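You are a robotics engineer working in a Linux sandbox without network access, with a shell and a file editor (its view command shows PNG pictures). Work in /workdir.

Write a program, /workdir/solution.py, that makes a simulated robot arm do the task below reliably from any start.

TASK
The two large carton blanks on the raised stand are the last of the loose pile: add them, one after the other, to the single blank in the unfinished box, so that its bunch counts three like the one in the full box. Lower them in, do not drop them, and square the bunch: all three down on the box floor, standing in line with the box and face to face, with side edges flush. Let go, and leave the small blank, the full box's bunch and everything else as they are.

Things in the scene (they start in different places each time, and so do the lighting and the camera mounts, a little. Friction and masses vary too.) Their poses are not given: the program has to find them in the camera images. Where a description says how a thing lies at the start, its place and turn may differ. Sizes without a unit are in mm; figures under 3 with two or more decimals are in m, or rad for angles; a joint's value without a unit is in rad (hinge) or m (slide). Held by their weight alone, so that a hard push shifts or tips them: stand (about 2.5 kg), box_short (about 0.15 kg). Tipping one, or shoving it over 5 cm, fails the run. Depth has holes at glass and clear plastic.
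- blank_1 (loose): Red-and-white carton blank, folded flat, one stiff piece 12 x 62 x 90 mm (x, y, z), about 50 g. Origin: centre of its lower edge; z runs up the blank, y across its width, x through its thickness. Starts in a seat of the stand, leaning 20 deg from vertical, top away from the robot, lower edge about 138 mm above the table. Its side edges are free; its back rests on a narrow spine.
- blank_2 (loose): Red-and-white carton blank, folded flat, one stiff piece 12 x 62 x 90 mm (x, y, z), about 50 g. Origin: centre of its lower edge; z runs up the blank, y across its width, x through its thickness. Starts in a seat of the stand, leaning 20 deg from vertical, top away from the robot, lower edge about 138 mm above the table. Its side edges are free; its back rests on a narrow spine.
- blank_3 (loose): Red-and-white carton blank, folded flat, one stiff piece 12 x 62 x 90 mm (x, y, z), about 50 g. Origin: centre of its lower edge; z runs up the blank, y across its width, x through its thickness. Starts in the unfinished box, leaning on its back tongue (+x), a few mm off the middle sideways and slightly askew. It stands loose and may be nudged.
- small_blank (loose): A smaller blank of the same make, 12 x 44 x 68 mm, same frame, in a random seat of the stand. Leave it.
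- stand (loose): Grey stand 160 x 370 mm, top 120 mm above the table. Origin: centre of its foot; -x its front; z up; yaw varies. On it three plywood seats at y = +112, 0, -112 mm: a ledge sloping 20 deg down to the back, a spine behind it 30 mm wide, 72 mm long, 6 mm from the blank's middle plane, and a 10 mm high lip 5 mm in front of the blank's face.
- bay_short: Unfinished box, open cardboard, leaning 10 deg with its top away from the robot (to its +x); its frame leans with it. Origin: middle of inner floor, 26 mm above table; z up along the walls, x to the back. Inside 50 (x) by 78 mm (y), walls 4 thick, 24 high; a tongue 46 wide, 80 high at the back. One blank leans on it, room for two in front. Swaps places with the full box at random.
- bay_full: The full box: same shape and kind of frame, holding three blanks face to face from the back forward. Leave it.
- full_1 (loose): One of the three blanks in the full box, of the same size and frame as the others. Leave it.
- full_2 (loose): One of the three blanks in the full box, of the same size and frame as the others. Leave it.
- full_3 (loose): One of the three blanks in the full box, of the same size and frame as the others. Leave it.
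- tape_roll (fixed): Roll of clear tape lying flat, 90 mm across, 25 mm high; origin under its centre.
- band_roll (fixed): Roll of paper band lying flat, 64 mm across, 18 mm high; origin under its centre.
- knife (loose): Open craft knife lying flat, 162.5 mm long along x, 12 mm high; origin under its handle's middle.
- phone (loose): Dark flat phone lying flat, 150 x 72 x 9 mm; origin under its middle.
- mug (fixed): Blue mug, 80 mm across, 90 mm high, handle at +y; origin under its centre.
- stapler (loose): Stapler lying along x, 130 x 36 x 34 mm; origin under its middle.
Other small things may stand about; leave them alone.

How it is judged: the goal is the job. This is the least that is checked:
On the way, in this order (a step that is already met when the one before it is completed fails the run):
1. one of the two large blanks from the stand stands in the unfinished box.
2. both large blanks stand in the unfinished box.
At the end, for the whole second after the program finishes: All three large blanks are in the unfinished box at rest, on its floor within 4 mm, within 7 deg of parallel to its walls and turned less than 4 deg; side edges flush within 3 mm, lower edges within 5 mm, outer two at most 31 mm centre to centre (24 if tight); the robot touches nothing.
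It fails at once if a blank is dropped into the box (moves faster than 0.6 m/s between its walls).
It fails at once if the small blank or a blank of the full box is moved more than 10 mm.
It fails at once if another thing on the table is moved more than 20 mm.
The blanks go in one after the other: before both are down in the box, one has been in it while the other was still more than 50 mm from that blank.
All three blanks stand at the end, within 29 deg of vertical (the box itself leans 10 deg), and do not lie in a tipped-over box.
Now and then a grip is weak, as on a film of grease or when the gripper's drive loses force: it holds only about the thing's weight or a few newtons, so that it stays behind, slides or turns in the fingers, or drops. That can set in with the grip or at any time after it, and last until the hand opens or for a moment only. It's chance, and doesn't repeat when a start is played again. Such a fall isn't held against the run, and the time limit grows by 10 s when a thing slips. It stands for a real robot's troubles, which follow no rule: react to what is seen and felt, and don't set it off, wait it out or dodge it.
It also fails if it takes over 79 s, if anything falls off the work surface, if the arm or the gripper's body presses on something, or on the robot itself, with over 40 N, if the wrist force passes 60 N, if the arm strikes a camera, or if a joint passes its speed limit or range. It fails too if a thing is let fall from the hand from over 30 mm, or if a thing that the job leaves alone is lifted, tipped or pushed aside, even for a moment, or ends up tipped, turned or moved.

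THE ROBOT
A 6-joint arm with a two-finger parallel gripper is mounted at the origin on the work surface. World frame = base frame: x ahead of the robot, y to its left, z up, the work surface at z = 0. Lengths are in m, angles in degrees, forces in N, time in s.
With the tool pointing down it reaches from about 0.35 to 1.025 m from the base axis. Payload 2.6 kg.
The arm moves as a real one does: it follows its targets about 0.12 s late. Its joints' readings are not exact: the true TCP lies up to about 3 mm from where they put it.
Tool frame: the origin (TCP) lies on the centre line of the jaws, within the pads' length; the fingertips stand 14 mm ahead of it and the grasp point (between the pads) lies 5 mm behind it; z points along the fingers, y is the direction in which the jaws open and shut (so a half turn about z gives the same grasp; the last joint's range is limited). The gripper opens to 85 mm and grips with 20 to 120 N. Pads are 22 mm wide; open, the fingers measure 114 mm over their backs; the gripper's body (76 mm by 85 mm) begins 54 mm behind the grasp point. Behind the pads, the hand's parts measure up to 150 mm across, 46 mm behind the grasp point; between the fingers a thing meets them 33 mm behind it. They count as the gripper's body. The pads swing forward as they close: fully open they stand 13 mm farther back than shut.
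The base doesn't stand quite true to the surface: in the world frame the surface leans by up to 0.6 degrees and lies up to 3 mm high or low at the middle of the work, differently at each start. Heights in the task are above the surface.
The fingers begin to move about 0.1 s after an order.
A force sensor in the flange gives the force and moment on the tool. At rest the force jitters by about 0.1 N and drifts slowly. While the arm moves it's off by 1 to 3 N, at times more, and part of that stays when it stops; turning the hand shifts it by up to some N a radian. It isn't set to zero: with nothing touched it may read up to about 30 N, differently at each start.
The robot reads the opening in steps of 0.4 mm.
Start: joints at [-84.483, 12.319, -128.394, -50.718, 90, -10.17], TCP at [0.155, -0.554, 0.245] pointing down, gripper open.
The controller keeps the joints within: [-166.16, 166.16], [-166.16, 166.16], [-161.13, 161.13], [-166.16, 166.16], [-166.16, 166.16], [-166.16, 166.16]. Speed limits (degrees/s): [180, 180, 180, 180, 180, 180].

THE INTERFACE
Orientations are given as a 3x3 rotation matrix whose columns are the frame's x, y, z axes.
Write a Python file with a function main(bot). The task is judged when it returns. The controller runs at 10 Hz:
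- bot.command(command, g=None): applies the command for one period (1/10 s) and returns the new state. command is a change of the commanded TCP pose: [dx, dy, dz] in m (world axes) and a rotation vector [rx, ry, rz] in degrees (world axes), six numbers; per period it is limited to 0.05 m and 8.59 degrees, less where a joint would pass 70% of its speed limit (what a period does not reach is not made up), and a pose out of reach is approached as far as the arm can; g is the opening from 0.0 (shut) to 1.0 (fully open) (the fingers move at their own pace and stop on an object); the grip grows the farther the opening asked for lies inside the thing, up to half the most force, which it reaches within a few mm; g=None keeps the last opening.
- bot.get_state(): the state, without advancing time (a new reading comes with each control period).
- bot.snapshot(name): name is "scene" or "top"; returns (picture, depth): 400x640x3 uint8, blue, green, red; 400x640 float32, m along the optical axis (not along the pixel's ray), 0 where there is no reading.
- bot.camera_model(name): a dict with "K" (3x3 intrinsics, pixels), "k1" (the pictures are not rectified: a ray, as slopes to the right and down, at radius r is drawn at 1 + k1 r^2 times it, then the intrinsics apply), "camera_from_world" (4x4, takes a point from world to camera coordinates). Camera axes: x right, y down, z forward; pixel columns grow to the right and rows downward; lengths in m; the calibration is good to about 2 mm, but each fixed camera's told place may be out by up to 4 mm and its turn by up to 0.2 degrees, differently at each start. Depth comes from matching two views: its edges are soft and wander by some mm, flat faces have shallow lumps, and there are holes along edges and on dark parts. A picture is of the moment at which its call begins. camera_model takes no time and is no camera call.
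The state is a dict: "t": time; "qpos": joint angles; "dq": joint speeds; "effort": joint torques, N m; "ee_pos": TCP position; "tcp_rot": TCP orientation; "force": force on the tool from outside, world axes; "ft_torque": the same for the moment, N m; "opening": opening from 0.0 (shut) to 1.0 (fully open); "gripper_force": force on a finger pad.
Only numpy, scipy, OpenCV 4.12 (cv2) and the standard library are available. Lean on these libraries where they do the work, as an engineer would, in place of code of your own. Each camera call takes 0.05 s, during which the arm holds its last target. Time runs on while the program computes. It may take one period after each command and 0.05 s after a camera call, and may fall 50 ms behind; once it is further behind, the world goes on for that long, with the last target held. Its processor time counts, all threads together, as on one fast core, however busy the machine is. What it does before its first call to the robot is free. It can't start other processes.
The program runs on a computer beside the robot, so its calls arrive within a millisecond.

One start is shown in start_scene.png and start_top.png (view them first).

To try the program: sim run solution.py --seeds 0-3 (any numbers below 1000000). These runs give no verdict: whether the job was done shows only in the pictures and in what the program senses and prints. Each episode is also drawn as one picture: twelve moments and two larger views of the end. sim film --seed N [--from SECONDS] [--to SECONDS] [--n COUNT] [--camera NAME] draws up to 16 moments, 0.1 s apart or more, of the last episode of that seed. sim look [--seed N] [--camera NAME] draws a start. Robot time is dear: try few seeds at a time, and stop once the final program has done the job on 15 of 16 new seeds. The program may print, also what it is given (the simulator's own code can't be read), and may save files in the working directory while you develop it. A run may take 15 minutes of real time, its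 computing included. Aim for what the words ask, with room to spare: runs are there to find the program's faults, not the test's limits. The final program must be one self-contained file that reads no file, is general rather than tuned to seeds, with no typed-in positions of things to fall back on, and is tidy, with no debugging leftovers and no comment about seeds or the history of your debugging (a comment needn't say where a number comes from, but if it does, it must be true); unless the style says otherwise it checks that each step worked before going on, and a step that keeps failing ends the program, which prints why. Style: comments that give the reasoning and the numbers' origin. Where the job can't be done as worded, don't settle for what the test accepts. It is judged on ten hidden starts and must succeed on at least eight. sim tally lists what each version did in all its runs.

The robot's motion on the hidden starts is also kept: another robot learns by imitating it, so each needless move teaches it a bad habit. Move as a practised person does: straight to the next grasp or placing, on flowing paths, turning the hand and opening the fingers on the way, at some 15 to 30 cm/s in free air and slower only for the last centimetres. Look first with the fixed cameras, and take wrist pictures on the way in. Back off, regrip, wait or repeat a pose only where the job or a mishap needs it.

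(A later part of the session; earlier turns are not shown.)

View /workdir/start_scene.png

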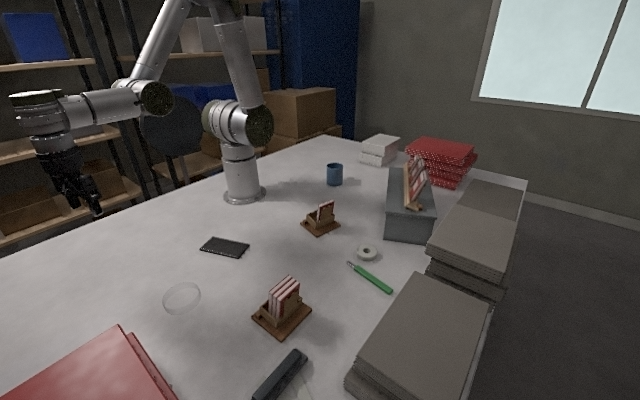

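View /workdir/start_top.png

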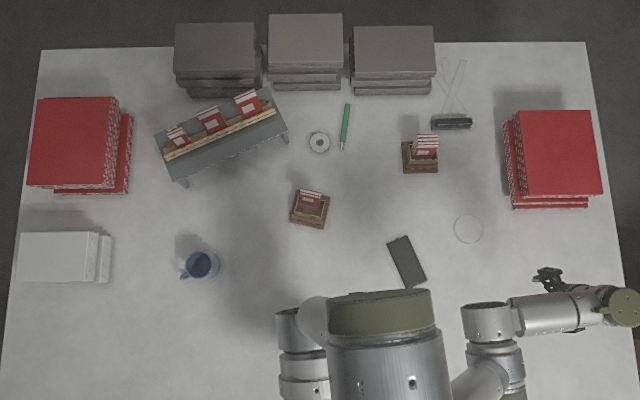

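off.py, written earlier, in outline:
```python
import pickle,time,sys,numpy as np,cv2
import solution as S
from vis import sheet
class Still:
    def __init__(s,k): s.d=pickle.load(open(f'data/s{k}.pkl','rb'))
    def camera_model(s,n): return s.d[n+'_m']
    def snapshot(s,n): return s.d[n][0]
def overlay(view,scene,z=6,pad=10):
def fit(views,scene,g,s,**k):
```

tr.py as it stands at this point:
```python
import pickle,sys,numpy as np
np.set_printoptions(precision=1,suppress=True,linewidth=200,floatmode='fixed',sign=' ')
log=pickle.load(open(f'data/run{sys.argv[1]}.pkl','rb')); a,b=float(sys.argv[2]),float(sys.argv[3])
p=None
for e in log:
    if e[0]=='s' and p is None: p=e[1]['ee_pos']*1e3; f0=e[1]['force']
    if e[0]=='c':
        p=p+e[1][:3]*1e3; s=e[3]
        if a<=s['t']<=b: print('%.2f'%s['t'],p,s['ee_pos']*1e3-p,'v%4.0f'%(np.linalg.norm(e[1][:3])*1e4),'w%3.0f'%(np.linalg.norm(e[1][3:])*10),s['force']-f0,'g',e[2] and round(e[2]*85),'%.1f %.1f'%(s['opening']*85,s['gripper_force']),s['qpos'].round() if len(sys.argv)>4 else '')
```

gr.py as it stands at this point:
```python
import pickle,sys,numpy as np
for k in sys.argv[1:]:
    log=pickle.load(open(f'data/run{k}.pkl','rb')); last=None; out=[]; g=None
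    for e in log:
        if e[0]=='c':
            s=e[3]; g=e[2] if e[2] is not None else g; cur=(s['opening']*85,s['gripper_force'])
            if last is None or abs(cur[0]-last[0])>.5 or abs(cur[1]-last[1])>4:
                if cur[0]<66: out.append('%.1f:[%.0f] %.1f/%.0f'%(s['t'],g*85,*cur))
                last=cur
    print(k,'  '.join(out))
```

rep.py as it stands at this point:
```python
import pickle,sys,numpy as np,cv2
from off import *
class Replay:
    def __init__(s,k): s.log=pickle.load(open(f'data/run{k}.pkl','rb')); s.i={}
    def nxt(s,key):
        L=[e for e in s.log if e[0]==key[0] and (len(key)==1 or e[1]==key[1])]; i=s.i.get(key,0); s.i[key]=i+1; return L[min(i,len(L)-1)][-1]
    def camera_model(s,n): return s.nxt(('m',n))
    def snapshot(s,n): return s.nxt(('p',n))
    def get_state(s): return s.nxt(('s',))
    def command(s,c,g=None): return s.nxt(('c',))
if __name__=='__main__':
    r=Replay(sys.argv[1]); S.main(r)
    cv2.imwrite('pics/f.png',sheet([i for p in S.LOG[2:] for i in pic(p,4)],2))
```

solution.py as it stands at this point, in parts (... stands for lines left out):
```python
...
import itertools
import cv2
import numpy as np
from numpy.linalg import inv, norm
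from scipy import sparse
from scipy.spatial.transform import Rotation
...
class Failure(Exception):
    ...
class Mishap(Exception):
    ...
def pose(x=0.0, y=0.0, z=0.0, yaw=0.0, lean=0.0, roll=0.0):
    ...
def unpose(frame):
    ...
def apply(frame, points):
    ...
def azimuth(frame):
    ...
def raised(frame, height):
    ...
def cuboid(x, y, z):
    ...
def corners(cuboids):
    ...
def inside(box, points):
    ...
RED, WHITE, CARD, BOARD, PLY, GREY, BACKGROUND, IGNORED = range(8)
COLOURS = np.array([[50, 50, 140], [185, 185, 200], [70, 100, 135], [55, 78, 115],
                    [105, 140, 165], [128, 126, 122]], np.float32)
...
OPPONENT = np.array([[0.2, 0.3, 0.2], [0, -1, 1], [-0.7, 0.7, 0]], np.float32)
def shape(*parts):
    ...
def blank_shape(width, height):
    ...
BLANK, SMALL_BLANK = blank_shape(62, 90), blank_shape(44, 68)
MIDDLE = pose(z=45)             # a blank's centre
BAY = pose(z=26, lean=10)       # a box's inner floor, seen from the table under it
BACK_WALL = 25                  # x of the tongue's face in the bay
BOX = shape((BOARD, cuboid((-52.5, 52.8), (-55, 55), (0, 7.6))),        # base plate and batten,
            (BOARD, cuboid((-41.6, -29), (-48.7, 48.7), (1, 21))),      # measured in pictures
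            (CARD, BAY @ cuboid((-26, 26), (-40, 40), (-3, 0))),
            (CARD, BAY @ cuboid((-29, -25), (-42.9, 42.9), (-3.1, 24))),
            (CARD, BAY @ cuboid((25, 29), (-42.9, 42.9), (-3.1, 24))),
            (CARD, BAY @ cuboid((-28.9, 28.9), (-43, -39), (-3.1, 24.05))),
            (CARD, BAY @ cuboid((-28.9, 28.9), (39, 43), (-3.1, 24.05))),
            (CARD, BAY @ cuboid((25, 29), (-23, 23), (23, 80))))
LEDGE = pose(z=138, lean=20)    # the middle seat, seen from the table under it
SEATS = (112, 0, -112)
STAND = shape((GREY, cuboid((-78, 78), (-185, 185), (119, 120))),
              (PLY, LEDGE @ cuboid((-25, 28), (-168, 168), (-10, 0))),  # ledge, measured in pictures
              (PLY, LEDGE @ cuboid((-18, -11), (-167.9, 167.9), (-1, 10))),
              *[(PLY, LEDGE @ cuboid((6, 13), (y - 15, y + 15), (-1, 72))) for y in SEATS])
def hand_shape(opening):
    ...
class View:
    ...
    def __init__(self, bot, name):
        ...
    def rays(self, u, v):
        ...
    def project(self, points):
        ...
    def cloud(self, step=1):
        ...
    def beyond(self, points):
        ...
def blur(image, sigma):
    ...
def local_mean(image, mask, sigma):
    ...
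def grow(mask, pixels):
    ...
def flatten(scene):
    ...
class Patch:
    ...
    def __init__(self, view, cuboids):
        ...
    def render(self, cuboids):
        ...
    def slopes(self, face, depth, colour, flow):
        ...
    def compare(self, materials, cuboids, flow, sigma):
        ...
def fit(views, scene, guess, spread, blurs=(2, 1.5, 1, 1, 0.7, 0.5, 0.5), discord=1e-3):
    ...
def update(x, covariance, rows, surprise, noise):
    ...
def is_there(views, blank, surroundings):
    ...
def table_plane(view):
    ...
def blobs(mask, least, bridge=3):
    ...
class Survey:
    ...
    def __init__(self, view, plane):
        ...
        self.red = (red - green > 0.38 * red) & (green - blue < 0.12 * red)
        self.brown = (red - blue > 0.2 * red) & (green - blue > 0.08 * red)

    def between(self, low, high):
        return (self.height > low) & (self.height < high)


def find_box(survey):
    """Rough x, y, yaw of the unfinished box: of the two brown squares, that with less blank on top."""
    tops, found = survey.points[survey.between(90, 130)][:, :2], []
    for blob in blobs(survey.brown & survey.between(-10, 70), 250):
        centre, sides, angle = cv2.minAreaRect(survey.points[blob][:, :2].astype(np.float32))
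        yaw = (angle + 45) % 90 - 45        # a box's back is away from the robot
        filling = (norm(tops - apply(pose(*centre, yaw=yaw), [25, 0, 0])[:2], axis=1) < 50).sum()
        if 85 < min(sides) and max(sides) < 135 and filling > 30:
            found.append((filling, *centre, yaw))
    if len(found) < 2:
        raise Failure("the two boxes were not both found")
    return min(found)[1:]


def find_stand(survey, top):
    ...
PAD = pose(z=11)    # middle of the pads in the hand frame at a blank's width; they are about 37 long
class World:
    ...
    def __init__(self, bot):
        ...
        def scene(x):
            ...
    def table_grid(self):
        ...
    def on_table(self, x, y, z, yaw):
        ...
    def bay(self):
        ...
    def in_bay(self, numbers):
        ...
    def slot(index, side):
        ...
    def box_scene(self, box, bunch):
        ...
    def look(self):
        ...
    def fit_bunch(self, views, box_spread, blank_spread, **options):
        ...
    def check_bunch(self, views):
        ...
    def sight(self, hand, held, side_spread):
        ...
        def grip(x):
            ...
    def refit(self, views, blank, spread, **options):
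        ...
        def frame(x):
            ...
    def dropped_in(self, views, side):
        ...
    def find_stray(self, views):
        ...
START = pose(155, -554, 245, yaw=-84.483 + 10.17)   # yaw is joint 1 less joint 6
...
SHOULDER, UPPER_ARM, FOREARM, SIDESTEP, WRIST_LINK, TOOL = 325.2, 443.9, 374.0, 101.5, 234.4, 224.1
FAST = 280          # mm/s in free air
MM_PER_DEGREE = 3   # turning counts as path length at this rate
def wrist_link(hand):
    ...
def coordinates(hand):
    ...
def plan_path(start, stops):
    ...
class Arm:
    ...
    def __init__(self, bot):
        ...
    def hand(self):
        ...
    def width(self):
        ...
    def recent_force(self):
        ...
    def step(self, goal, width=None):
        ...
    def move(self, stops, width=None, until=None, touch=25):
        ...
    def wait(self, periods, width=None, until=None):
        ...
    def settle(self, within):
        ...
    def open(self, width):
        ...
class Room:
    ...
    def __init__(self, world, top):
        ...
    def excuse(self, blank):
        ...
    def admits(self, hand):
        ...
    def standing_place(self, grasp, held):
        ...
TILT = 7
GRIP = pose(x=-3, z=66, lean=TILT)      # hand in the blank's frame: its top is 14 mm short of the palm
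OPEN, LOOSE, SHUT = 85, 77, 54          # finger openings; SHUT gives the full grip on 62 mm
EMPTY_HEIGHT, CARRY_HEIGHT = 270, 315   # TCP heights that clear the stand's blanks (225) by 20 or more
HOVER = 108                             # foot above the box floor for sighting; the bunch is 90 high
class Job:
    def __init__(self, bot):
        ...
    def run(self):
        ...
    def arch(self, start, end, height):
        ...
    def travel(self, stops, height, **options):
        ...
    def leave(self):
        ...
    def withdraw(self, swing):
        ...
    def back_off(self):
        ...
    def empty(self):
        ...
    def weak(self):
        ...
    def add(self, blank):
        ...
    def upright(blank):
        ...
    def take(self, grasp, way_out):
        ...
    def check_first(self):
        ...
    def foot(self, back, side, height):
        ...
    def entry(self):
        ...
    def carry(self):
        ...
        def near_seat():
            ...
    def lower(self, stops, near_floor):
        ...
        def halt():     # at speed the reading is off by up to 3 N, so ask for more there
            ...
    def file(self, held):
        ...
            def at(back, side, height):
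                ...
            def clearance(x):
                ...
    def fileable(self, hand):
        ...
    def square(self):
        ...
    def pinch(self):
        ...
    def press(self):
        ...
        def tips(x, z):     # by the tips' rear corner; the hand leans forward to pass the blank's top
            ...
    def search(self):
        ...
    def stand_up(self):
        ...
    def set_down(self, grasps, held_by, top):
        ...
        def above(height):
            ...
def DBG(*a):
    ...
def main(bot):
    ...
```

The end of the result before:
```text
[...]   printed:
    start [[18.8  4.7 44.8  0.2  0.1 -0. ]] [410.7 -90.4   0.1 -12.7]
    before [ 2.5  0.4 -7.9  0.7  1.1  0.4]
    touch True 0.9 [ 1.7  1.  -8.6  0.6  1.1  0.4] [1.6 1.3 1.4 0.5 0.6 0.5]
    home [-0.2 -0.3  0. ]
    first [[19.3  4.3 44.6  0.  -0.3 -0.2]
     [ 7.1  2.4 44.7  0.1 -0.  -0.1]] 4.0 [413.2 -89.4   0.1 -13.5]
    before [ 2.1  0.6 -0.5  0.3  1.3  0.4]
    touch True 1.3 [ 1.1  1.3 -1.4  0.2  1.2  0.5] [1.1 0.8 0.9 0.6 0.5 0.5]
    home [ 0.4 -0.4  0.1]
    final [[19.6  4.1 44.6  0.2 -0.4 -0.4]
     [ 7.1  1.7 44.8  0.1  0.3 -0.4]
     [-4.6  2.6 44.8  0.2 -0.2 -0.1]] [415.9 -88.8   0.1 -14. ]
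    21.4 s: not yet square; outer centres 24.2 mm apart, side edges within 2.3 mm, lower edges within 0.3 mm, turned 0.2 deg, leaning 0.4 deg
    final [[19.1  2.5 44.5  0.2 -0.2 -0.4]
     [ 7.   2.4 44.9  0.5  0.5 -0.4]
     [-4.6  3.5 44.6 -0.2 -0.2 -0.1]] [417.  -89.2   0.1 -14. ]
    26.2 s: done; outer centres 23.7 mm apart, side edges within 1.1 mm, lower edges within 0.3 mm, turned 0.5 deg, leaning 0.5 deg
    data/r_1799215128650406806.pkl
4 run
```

```bash
cd /workdir; cat > tfull.py <<'E'
from off import *
import inspect
src=inspect.getsource(S.find_box).replace('min(found)','max(found)'); exec(src.replace('def find_box','def find_full'),S.__dict__)
for k in range(12):
    b=Still(k); w=S.World(b); x,y,yaw=S.find_full(w.first); w.box=np.array([x,y,w.plane@[x,y,1],yaw]); w.bunch=[w.slot(i,0) for i in range(3)]
    v=w.look(); w.fit_bunch(v,[20,20,2,10],[.3]*6,discord=1); w.places=[a.place for a in v]; w.box+=[2,-2,0,1]; w.bunch=[w.slot(i,2) for i in range(3)]; ok=w.check_bunch(w.look()); B=np.array(w.bunch); print(k,ok,*B.T,S.THERE[-1],round(FITS[-1]['t'],2))
E
python tfull.py; python tr.py 7 7.9 10.2; echo;  python tr.py 7 16.9 20.3; python gr.py 1 3 4 7
```

```text
0 True [18.5  6.5 -5.6] [0.3 0.2 0.3] [44.6 45.  45.1] [ 0.3 -0.1  0. ] [0.3 0.4 0.5] [-0.  -0.1 -0.1] (392, np.float64(0.89)) 0.91
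1 True [18.3  6.2 -5.7] [0.2 0.3 0.6] [44.7 45.1 45.2] [ 0.3 -0.2 -0. ] [0.6 0.6 0.6] [-0.2  0.1 -0. ] (423, np.float64(0.95)) 1.07
2 True [18.4  6.5 -5.3] [-0.2 -0.1 -0.1] [44.7 45.  45. ] [0.2 0.  0.1] [0.5 0.4 0.1] [0.1 0.3 0.3] (341, np.float64(0.95)) 0.81
3 True [18.6  6.4 -5.8] [-0.5 -0.   0.4] [44.9 45.  44.9] [ 0.4 -0.1 -0.1] [0.4 0.7 0.9] [-0.6 -0.3  0. ] (494, np.float64(0.91)) 0.96
4 True [17.9  5.7 -5.8] [0.9 0.7 0.3] [44.6 44.9 45.1] [ 0.1  0.1 -0.2] [0.7 0.9 0.4] [ 0.4  0.1 -0.1] (486, np.float64(0.94)) 1.05
5 True [18.5  6.5 -5.5] [-0.2  0.   0.1] [44.6 45.  45. ] [ 0.5  0.  -0.1] [0.3 0.2 0.6] [0.2 0.2 0.2] (371, np.float64(0.95)) 0.73
6 True [18.3  6.  -5.9] [-0.2  0.4  0.3] [44.7 44.9 45.1] [ 0.1 -0.4 -0.2] [0.3 0.6 0.5] [ 0.1  0.1 -0.1] (417, np.float64(0.94)) 0.84
7 True [19.1  7.1 -4.9] [-0.4 -0.  -0.1] [44.6 44.8 44.7] [ 0.   0.1 -0.1] [0.6 0.5 0.6] [-0.2  0.1 -0.1] (461, np.float64(0.98)) 0.94
8 True [19.   7.1 -5.3] [0.3 0.2 0.1] [44.7 45.1 45.1] [0.2 0.2 0.1] [ 0.1 -0.2  0.4] [0.1 0.1 0. ] (314, np.float64(0.82)) 0.83
9 True [18.4  6.1 -5.7] [-0.  -0.2 -0.2] [44.6 44.8 44.9] [-0.1 -0.3 -0.8] [0.1 0.5 0.4] [ 0.3 -0.1  0. ] (419, np.float64(0.94)) 0.84
10 True [18.7  6.7 -5.3] [0.5 0.2 0.1] [45.  45.4 45. ] [0.2 0.1 0.2] [-0.   0.1  0. ] [0.2 0.1 0.3] (332, np.float64(0.89)) 0.73
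11 True [18.5  6.4 -5.6] [ 0.   0.1 -0. ] [44.7 44.9 45.1] [-0.1 -0.3 -0.1] [0.4 0.5 0.6] [ 0.3  0.1 -0. ] (420, np.float64(0.98)) 0.9
7.91 [420.6 -88.7 154.1] [ 3.4 -5.7 19.7] v 138 w  2 [-1.9  1.2 -0.6] g None 60.4 68.1 
8.01 [418.5 -87.8 140.2] [ 3.6 -5.8 19.8] v 141 w  0 [-2.4  0.3  0.1] g None 60.4 68.1 
8.11 [416.8 -87.1 128.9] [ 3.3 -5.6 17.2] v 114 w  0 [-2.0  0.8 -1.2] g None 60.4 68.1 
8.21 [415.9 -86.7 123.1] [ 2.0 -4.9 11.2] v  59 w  0 [-2.0  1.0 -1.3] g None 60.4 68.1 
8.31 [415.1 -86.4 117.9] [ 1.9 -4.7  9.3] v  52 w  0 [-1.9  0.6 -0.3] g None 60.4 68.1 
8.41 [414.3 -86.2 112.8] [ 2.4 -4.8  9.6] v  53 w  0 [-2.3  1.7 -0.4] g None 60.4 68.1 
8.51 [413.4 -85.9 107.6] [ 2.2 -4.8  9.7] v  53 w  0 [-2.0  1.0 -0.1] g None 60.4 68.1 
8.61 [412.7 -85.7 102.9] [ 1.8 -4.5  9.1] v  47 w  0 [-1.7  0.7 -0.6] g None 60.4 68.1 
8.71 [412.3 -85.6 101.0] [ 0.9 -4.1  6.2] v  20 w  0 [-1.3  0.7 -1.4] g None 60.4 68.1 
8.81 [411.9 -85.7  99.6] [ 0.9 -3.6  5.1] v  14 w  0 [-1.6  1.3 -0.8] g None 60.4 68.1 
8.91 [411.4 -85.9  98.3] [ 1.1 -3.9  5.3] v  14 w  0 [-1.5  0.9 -0.5] g None 60.4 68.1 
9.01 [411.0 -85.9  96.9] [ 1.1 -4.1  5.6] v  15 w  0 [-1.6  1.4 -0.3] g None 60.4 68.1 
9.11 [410.6 -85.8  95.3] [ 1.6 -4.4  6.2] v  16 w  0 [-1.9  1.8  4.5] g None 60.4 68.7 
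9.21 [412.4 -85.8  98.1] [ 0.6 -4.8  3.1] v  33 w  2 [-1.9  1.9 12.2] g None 60.4 69.6 
9.31 [413.4 -85.4  97.1] [-0.4 -5.2  4.1] v  14 w  1 [-2.0  1.3 10.6] g None 60.4 69.4 
9.41 [415.9 -85.1  96.8] [-2.8 -5.5  4.5] v  25 w  1 [-2.9  1.9 11.5] g None 60.4 69.4 
9.51 [417.9 -84.9  96.7] [-3.2 -6.2  4.4] v  20 w  1 [-2.2  1.0  8.1] g None 60.4 69.1 
9.61 [418.6 -84.5  96.7] [-2.4 -6.7  4.2] v   8 w  0 [-3.1  1.2  6.5] g None 60.4 68.9 
9.71 [419.4 -84.0  96.7] [-2.4 -6.9  4.2] v  10 w  0 [-3.6  0.3  6.5] g None 60.4 68.9 
9.81 [420.0 -83.6  96.7] [-2.3 -6.9  4.2] v   7 w  0 [-3.3 -0.2  5.7] g None 60.4 68.9 
9.91 [420.4 -83.4  96.7] [-2.1 -6.8  4.2] v   4 w  0 [-3.0  0.2  5.5] g None 60.4 68.8 
10.01 [420.4 -83.3  96.7] [-1.8 -6.7  4.3] v   1 w  0 [-2.8  0.5  5.0] g 77 60.4 68.8 
10.11 [420.4 -83.3  96.6] [-2.1 -5.8  3.6] v   1 w  0 [-2.3  1.1 -0.4] g 77 73.2 0.0 

16.90 [410.3 -83.9 140.3] [ 3.7 -5.4 20.2] v 144 w  0 [-2.2  0.2 -0.4] g None 60.8 65.0 
17.00 [408.2 -83.1 127.0] [ 3.9 -5.4 19.3] v 135 w  0 [-2.0  0.3 -0.6] g None 60.8 65.0 
17.10 [407.1 -82.7 119.5] [ 2.7 -4.8 13.3] v  76 w  0 [-1.4  1.2 -1.5] g None 60.8 65.0 
17.20 [406.2 -82.4 114.2] [ 2.0 -4.5  9.7] v  53 w  0 [-1.1  1.1 -0.3] g None 60.8 65.0 
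17.30 [405.4 -82.1 108.9] [ 2.5 -4.6  9.6] v  54 w  0 [-1.5  1.1  0.3] g None 60.8 65.0 
17.40 [404.5 -81.8 103.6] [ 2.9 -4.8  9.9] v  54 w  0 [-2.2  0.7 -0.2] g None 60.8 65.0 
17.50 [403.7 -81.6  98.4] [ 3.0 -4.8  9.8] v  52 w  0 [-1.9  0.6 -1.2] g None 60.8 65.0 
17.60 [403.3 -81.4  95.9] [ 2.0 -4.5  7.0] v  25 w  0 [-2.0  0.7 -0.9] g None 60.8 65.0 
17.70 [403.0 -81.4  94.6] [ 1.1 -4.3  5.2] v  14 w  0 [-1.7  0.7 -1.1] g None 60.8 65.0 
17.80 [402.5 -81.4  93.2] [ 1.4 -4.2  5.3] v  15 w  0 [-1.9  1.1 -0.6] g None 60.8 65.0 
17.90 [401.8 -81.4  91.8] [ 1.6 -4.2  5.7] v  16 w  0 [-1.5  1.4 -0.5] g None 60.8 65.0 
18.00 [401.3 -81.4  90.2] [ 2.1 -4.4  6.4] v  17 w  0 [-1.8  1.4  7.6] g None 60.8 65.7 
18.10 [403.6 -81.4  93.2] [ 0.6 -4.8  3.2] v  38 w  2 [-2.4  2.1 15.6] g None 60.8 66.8 
18.20 [403.6 -81.5  92.0] [ 0.6 -4.7  4.4] v  12 w  2 [-2.3  1.8 13.6] g None 60.8 66.5 
18.30 [405.7 -81.2  91.7] [-1.5 -5.0  4.7] v  22 w  3 [-2.2  1.5  9.4] g None 60.8 66.2 
18.40 [408.1 -81.0  91.5] [-3.3 -5.4  4.8] v  24 w  3 [-3.3  1.7 10.7] g None 60.8 66.1 
18.50 [408.7 -80.9  91.4] [-1.7 -6.2  4.5] v   6 w  0 [-5.1  2.1 16.7] g None 60.8 66.8 
18.60 [409.5 -80.4  91.4] [-1.6 -6.8  4.4] v   8 w  0 [-6.1  1.1 18.6] g None 60.8 67.0 
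18.70 [410.0 -79.9  91.4] [-1.5 -7.2  4.4] v   7 w  0 [-6.4  0.5 18.5] g None 60.8 67.0 
18.80 [410.2 -79.4  91.5] [-1.2 -7.5  4.4] v   6 w  0 [-5.1  0.1 17.6] g None 60.8 67.0 
18.90 [410.3 -79.0  91.5] [-1.0 -7.7  4.4] v   4 w  0 [-5.0 -1.0 16.4] g None 60.8 67.0 
19.00 [410.2 -78.7  91.5] [-0.7 -7.7  4.5] v   3 w  0 [-4.6 -1.9 15.1] g None 60.8 66.9 
19.10 [410.1 -78.5  91.4] [-0.5 -7.8  4.5] v   3 w  0 [-3.6 -2.7 14.7] g 77 60.8 66.8 
19.20 [409.9 -78.5  91.4] [-2.2 -6.1  2.8] v   2 w  0 [-2.1  1.0 -1.3] g 77 73.6 0.0 
19.30 [411.6 -79.3  91.6] [-4.3 -4.3  1.4] v  18 w  9 [-2.0  0.9 -0.5] g None 77.1 0.0 
19.40 [407.4 -79.1  89.6] [ 2.0 -4.5  3.9] v  46 w  5 [-0.6  0.2  0.3] g None 77.1 0.0 
19.50 [407.7 -80.1  93.1] [ 1.3 -3.5  0.4] v  37 w  0 [-2.0  0.9 -1.4] g None 77.1 0.0 
19.60 [407.2 -80.2 100.9] [ 1.8 -3.6 -4.6] v  78 w  0 [-2.0  0.9 -1.7] g None 77.1 0.0 
19.70 [407.3 -79.8 109.4] [ 0.9 -3.4 -5.8] v  86 w  0 [-1.2  0.8 -0.8] g None 77.1 0.0 
19.80 [407.3 -79.5 117.1] [-0.9 -2.8 -5.4] v  76 w  0 [-2.3  1.0 -0.4] g None 77.1 0.0 
19.90 [407.4 -79.3 119.7] [-1.0 -2.9 -0.4] v  27 w  0 [-2.0  1.3  0.8] g None 77.1 0.0 
20.00 [407.9 -79.4 122.8] [-1.2 -3.2  0.4] v  31 w  0 [-2.2  0.8 -0.2] g None 77.1 0.0 
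20.10 [409.5 -80.1 131.7] [-3.0 -2.5 -6.0] v  91 w  0 [-2.1  1.3 -1.3] g None 77.1 0.0 
20.20 [411.8 -80.5 147.0] [ -4.3  -2.6 -13.8] v 155 w  0 [-1.8  2.0 -0.7] g None 77.1 0.0 
20.30 [414.9 -80.7 167.3] [ -5.4  -3.2 -20.0] v 205 w  1 [-2.5  1.3 -0.1] g None 77.1 0.0 
1 4.8:[54] 60.8/65  5.2:[54] 61.5/9  5.2:[54] 61.8/1  11.3:[54] 60.8/65  19.5:[54] 60.8/66  26.6:[62] 65.0/0  26.7:[59] 62.2/1  26.8:[59] 61.1/66
3 4.4:[54] 60.8/65  11.9:[54] 60.8/66  12.1:[54] 61.5/20  12.2:[54] 61.5/14  14.1:[54] 60.8/65  20.8:[62] 65.0/0  20.9:[59] 62.2/0  21.0:[59] 61.1/66
4 4.7:[54] 60.8/65  12.8:[54] 60.8/66  19.4:[62] 65.0/0  19.5:[59] 62.2/0  19.6:[59] 61.1/66
7 4.9:[54] 60.8/65  7.1:[54] 61.5/6  7.2:[54] 60.4/69  13.4:[54] 60.8/65  24.1:[62] 65.0/0  24.2:[59] 62.2/0  24.4:[59] 61.1/65
```

```bash
cd /workdir; export OMP_NUM_THREADS=1 OPENBLAS_NUM_THREADS=1; cat > rep.py <<'E'
from off import *
class Replay:
    def __init__(s,k): s.log=pickle.load(open(f'data/run{k}.pkl','rb')); s.i={}
    def nxt(s,key):
        L=[e for e in s.log if e[0]==key[0] and (len(key)==1 or e[1]==key[1])]; i=s.i.get(key,0); s.i[key]=i+1; return L[min(i,len(L)-1)][-1]
    def camera_model(s,n): return s.nxt(('m',n))
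    def snapshot(s,n): return s.nxt(('p',n))
    def get_state(s): return s.nxt(('s',))
    def command(s,c,g=None): return s.nxt(('c',))
if __name__=='__main__':
    r=Replay(sys.argv[1]); S.main(r); print(S.THERE)
    for i,f in enumerate(FITS): print(i,f['x'][:10],f['sd'][:6],round(f['m'],1),round(f['t'],2))
    idx=[int(a) for a in sys.argv[2:]]
    if idx: cv2.imwrite('pics/f.png',sheet([overlay(v,FITS[i]['scene'],7) for i in idx for v in FITS[i]['views']],2))
E
python rep.py 3 4 5 6 | tail -9; python tr.py 3 11.7 14.8; python tr.py 1 4.6 11.5 | awk 'NR<16||NR%4==0'
```

View /workdir/pics/f.png

```text
22.8 s: done; outer centres 24.5 mm apart, side edges within 1.3 mm, lower edges within 0.1 mm, turned 0.8 deg, leaning 0.9 deg
[(434, np.float64(0.9)), (575, np.float64(0.89)), (638, np.float64(0.87)), (498, np.float64(0.96)), (342, np.float64(0.9)), (33, np.float64(0.91)), (475, np.float64(0.94)), (56, np.float64(0.84))]
0 [ 429.4 -147.1   -2.1  -17.3   18.9    2.7   44.9    0.6    0.3   -0.1] [0.7 0.6 1.5 0.3 0.4 0.4] 9.9 0.16
1 [565.5 127.1   1.4   4.8  -4.4  -1.7   2.6] [0.3 0.6 0.8 0.1 0.7 0.6] 11.2 0.23
2 [ 0.9 -0.5 -2.9  0.2  0.3  0.1] [3.  1.7 2.7 0.6 0.7 0.4] 12.7 0.05
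3 [ 432.5 -145.9   -2.1  -17.7   19.9    2.6   45.     0.5   -0.3   -0.1] [0.2 0.3 0.  0.3 0.9 0.5] 8.5 0.16
4 [ 0.  -0.9 -0.1  0.2 -6.3 -0. ] [0.5 2.  0.9 0.9 0.8 0.9] 27.9 0.04
5 [ 6.6 -0.4  0.8 -0.5  7.5  0. ] [1.7 0.9 1.4 0.5 0.4 0.4] 17.6 0.05
6 [ 433.3 -145.9   -2.1  -17.9   19.5    0.9   45.     0.1   -0.5   -0.2] [0.4 0.3 0.  0.4 1.1 0.7] 10.6 0.19
11.93 [ 583.4  128.2  201.5] [ 1.3 -0.8  2.7] v   4 w  0 [-3.8 -0.3  8.4] g 54 60.8 66.1 
12.03 [ 583.8  128.1  203.9] [ 0.8 -0.7  0.3] v  25 w  0 [-0.4  0.3  0.9] g None 60.8 65.2 
12.13 [ 586.4  128.2  212.5] [-2.5 -0.9 -8.6] v  89 w  0 [ 0.1  0.0  1.4] g None 61.5 20.1 
12.23 [ 592.0  128.9  227.7] [ -9.9  -1.6 -21.7] v 163 w  0 [-2.4 -0.9 -3.1] g None 61.5 14.1 
12.33 [ 591.8  129.1  225.9] [-2.0 -1.5 -5.3] v  19 w  0 [-0.5 -0.6  1.5] g None 61.5 13.8 
12.43 [ 590.0  128.9  220.6] [ 2.6 -1.2  4.6] v  56 w  0 [-1.2 -0.1  0.1] g None 61.5 13.5 
12.53 [ 588.1  128.8  215.3] [ 1.6 -1.3  6.8] v  56 w  0 [-2.1 -0.5 -0.7] g None 61.5 13.5 
12.63 [ 586.3  128.6  210.0] [ 2.3 -1.0  8.7] v  56 w  0 [-1.1 -0.3 -0.7] g None 61.5 13.5 
12.73 [ 584.4  128.5  204.7] [ 2.5 -0.9  9.7] v  56 w  0 [-1.1  0.0 -0.2] g None 61.5 13.5 
12.83 [ 583.5  128.4  201.9] [ 1.3 -1.1  6.3] v  30 w  0 [-1.6 -0.8 -1.0] g None 61.5 13.5 
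12.93 [ 583.5  128.4  201.9] [-0.3 -1.0  2.1] v   0 w  0 [-0.9 -0.2 -0.2] g 85 61.5 13.8 
13.03 [ 583.5  128.2  201.5] [ 0.2 -1.0  2.0] v   4 w  0 [-1.1 -0.3 -0.4] g 85 74.3 0.0 
13.13 [ 583.2  128.1  201.1] [ 0.8 -0.7  2.3] v   4 w  0 [-1.2 -0.3  0.0] g 85 84.9 0.0 
13.23 [ 582.8  127.9  200.8] [ 0.6 -0.6  1.8] v   5 w  0 [-1.4 -0.5 -0.4] g None 84.9 0.0 
13.33 [ 582.7  127.8  200.8] [ 0.2 -0.5  1.3] v   2 w  0 [-1.7 -0.2 -0.4] g None 84.9 0.0 
13.53 [ 582.4  127.5  201.1] [ 0.6 -0.3  0.6] v   4 w  8 [-1.1 -0.1 -0.4] g 85 84.9 0.0 
13.63 [ 581.6  127.0  201.5] [ 1.0  0.2 -2.6] v  11 w 23 [-0.2  0.1 -0.6] g 85 84.9 0.0 
13.73 [ 580.8  126.5  203.1] [-0.2  0.8 -5.0] v  18 w 23 [-1.7 -0.7 -0.6] g 85 84.9 0.0 
13.83 [ 581.1  126.0  205.0] [-1.9  1.0 -5.3] v  20 w  8 [-1.2 -0.6 -0.2] g 85 84.9 0.0 
13.93 [ 581.9  125.6  205.1] [-3.0  1.5 -3.4] v   9 w  0 [-2.2  0.2 -0.5] g 54 84.9 0.0 
14.03 [ 582.7  125.1  205.1] [-1.7  0.9 -1.2] v   9 w  0 [-1.7  0.0  0.2] g 54 72.8 0.0 
14.13 [ 582.6  125.1  204.7] [-1.2 -0.0 -0.5] v   4 w  0 [-3.4  0.7 -0.5] g 54 60.8 64.9 
14.23 [ 583.1  125.5  207.5] [-1.7 -1.0 -3.3] v  29 w  0 [-1.2  0.1 -1.3] g None 60.8 65.0 
14.33 [ 585.2  126.2  217.1] [ -3.4  -1.9 -10.6] v  98 w  0 [-1.2  0.3 -1.6] g None 60.8 65.0 
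14.43 [ 588.5  127.1  232.4] [ -4.3  -2.5 -16.4] v 157 w  0 [-1.1  0.6 -1.7] g None 60.8 65.0 
14.53 [ 591.1  127.6  252.7] [ -3.0  -2.7 -21.0] v 204 w  5 [-1.3  0.2 -1.3] g None 60.8 65.0 
14.63 [ 591.2  127.2  277.0] [ -0.4  -1.6 -25.9] v 243 w 13 [-1.2 -0.4 -1.6] g None 60.8 64.9 
14.73 [ 587.7  121.3  294.9] [  3.8   4.4 -20.4] v 192 w 14 [-1.1  1.2  0.4] g None 60.8 64.8 
4.65 [ 495.2  209.5  195.1] [-0.0 -0.9  6.0] v   0 w  0 [ 1.8  5.1 -2.4] g 54 84.9 0.0 
4.75 [ 495.2  209.2  194.5] [ 0.5 -0.5  6.0] v   7 w  0 [ 2.6  5.3 -1.1] g 54 72.8 0.5 
4.85 [ 494.9  208.8  194.0] [ 1.6  0.1  6.9] v   7 w  0 [-1.4  4.3  0.1] g 54 60.8 65.3 
4.95 [ 495.4  208.6  196.6] [ 0.9  0.3  4.1] v  26 w  0 [ 2.3  6.0  3.6] g None 60.8 66.2 
5.05 [ 498.4  209.1  205.7] [-2.3 -0.2 -5.1] v  96 w  0 [ 4.0  6.4  2.5] g None 60.8 66.3 
5.15 [ 504.3  211.3  222.0] [-10.5  -3.0 -18.8] v 175 w  0 [ 0.1  5.1 -5.3] g None 61.5 9.0 
5.25 [ 504.2  212.0  220.3] [-2.2 -1.8 -2.3] v  18 w  0 [ 2.4  6.6 -1.7] g None 61.8 0.9 
5.35 [ 502.2  211.5  214.8] [ 2.5 -0.6  7.6] v  59 w  0 [ 2.2  5.2 -1.3] g None 61.8 1.1 
5.45 [ 500.2  210.9  209.3] [ 2.0 -0.8 10.6] v  59 w  0 [ 1.4  5.0 -2.1] g None 61.8 1.6 
5.55 [ 498.3  210.4  203.7] [ 2.4 -0.5 12.5] v  59 w  0 [ 2.2  5.7 -2.0] g None 61.8 1.9 
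5.65 [ 496.3  209.8  198.2] [ 2.4 -0.4 12.6] v  59 w  0 [ 2.2  5.7 -2.6] g None 61.8 2.4 
5.75 [ 495.2  209.5  195.1] [ 1.1 -0.8  9.3] v  33 w  0 [ 2.1  6.5 -2.5] g None 61.8 1.7 
5.85 [ 495.2  209.5  195.1] [-0.3 -1.3  5.3] v   0 w  0 [ 1.5  5.9 -2.6] g 85 61.8 1.6 
5.95 [ 495.3  209.3  194.8] [ 0.0 -1.3  4.9] v   3 w  0 [ 1.3  6.0 -2.6] g 85 74.3 0.0 
6.05 [ 495.1  209.2  194.6] [ 0.7 -1.2  5.2] v   3 w  0 [ 1.7  5.8 -2.1] g 85 84.9 0.0 
6.15 [ 494.8  209.1  194.4] [ 0.7 -1.3  5.0] v   4 w  0 [ 1.5  5.9 -2.3] g None 84.9 0.0 
6.65 [ 507.7  212.9  220.7] [ -9.9  -4.6 -15.4] v 165 w  0 [ 1.2  5.3 -3.7] g None 84.9 0.0 
7.05 [ 522.1  213.1  262.1] [-0.6  1.9 -3.7] v  52 w  7 [ 2.6  6.0 -2.9] g None 84.9 0.0 
7.45 [ 528.9  134.3  265.9] [-0.5 26.5  5.7] v 258 w 25 [ 2.6  5.7 -1.2] g None 84.9 0.0 
7.85 [ 537.8   31.3  265.9] [-2.2 27.5  5.5] v 258 w 25 [ 1.5  5.2 -2.3] g None 84.9 0.0 
8.25 [546.7 -71.6 265.9] [-3.4 27.7  7.4] v 257 w 25 [ 1.5  3.8 -2.3] g None 84.9 0.0 
8.65 [ 550.9 -121.0  265.9] [-0.6  3.1  6.2] v  31 w  3 [ 2.6  1.9 -2.5] g None 84.9 0.0 
9.15 [ 549.7 -109.4  265.2] [  1.1 -12.3   4.9] v  92 w 10 [ 2.8  1.3 -1.7] g 85 84.9 0.0 
9.55 [543.4 -18.4 264.8] [  2.3 -30.4   3.5] v 262 w 27 [ 3.3  4.0 -2.0] g 85 84.9 0.0 
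9.95 [ 535.9   85.8  263.3] [  2.2 -30.4   4.0] v 261 w 27 [ 2.7  4.1 -3.2] g 85 84.9 0.0 
10.35 [ 527.5  188.4  259.7] [  0.5 -30.3   7.2] v 248 w 26 [ 2.5  4.5 -1.5] g 85 84.9 0.0 
10.75 [ 504.4  218.9  216.5] [ 8.7 -0.4 22.4] v 165 w  0 [ 1.7  6.6 -3.0] g 85 84.9 0.0 
11.15 [ 493.6  215.9  194.2] [ 0.4 -1.2  6.1] v   0 w  0 [ 1.8  5.3 -3.0] g 54 84.9 0.0
```

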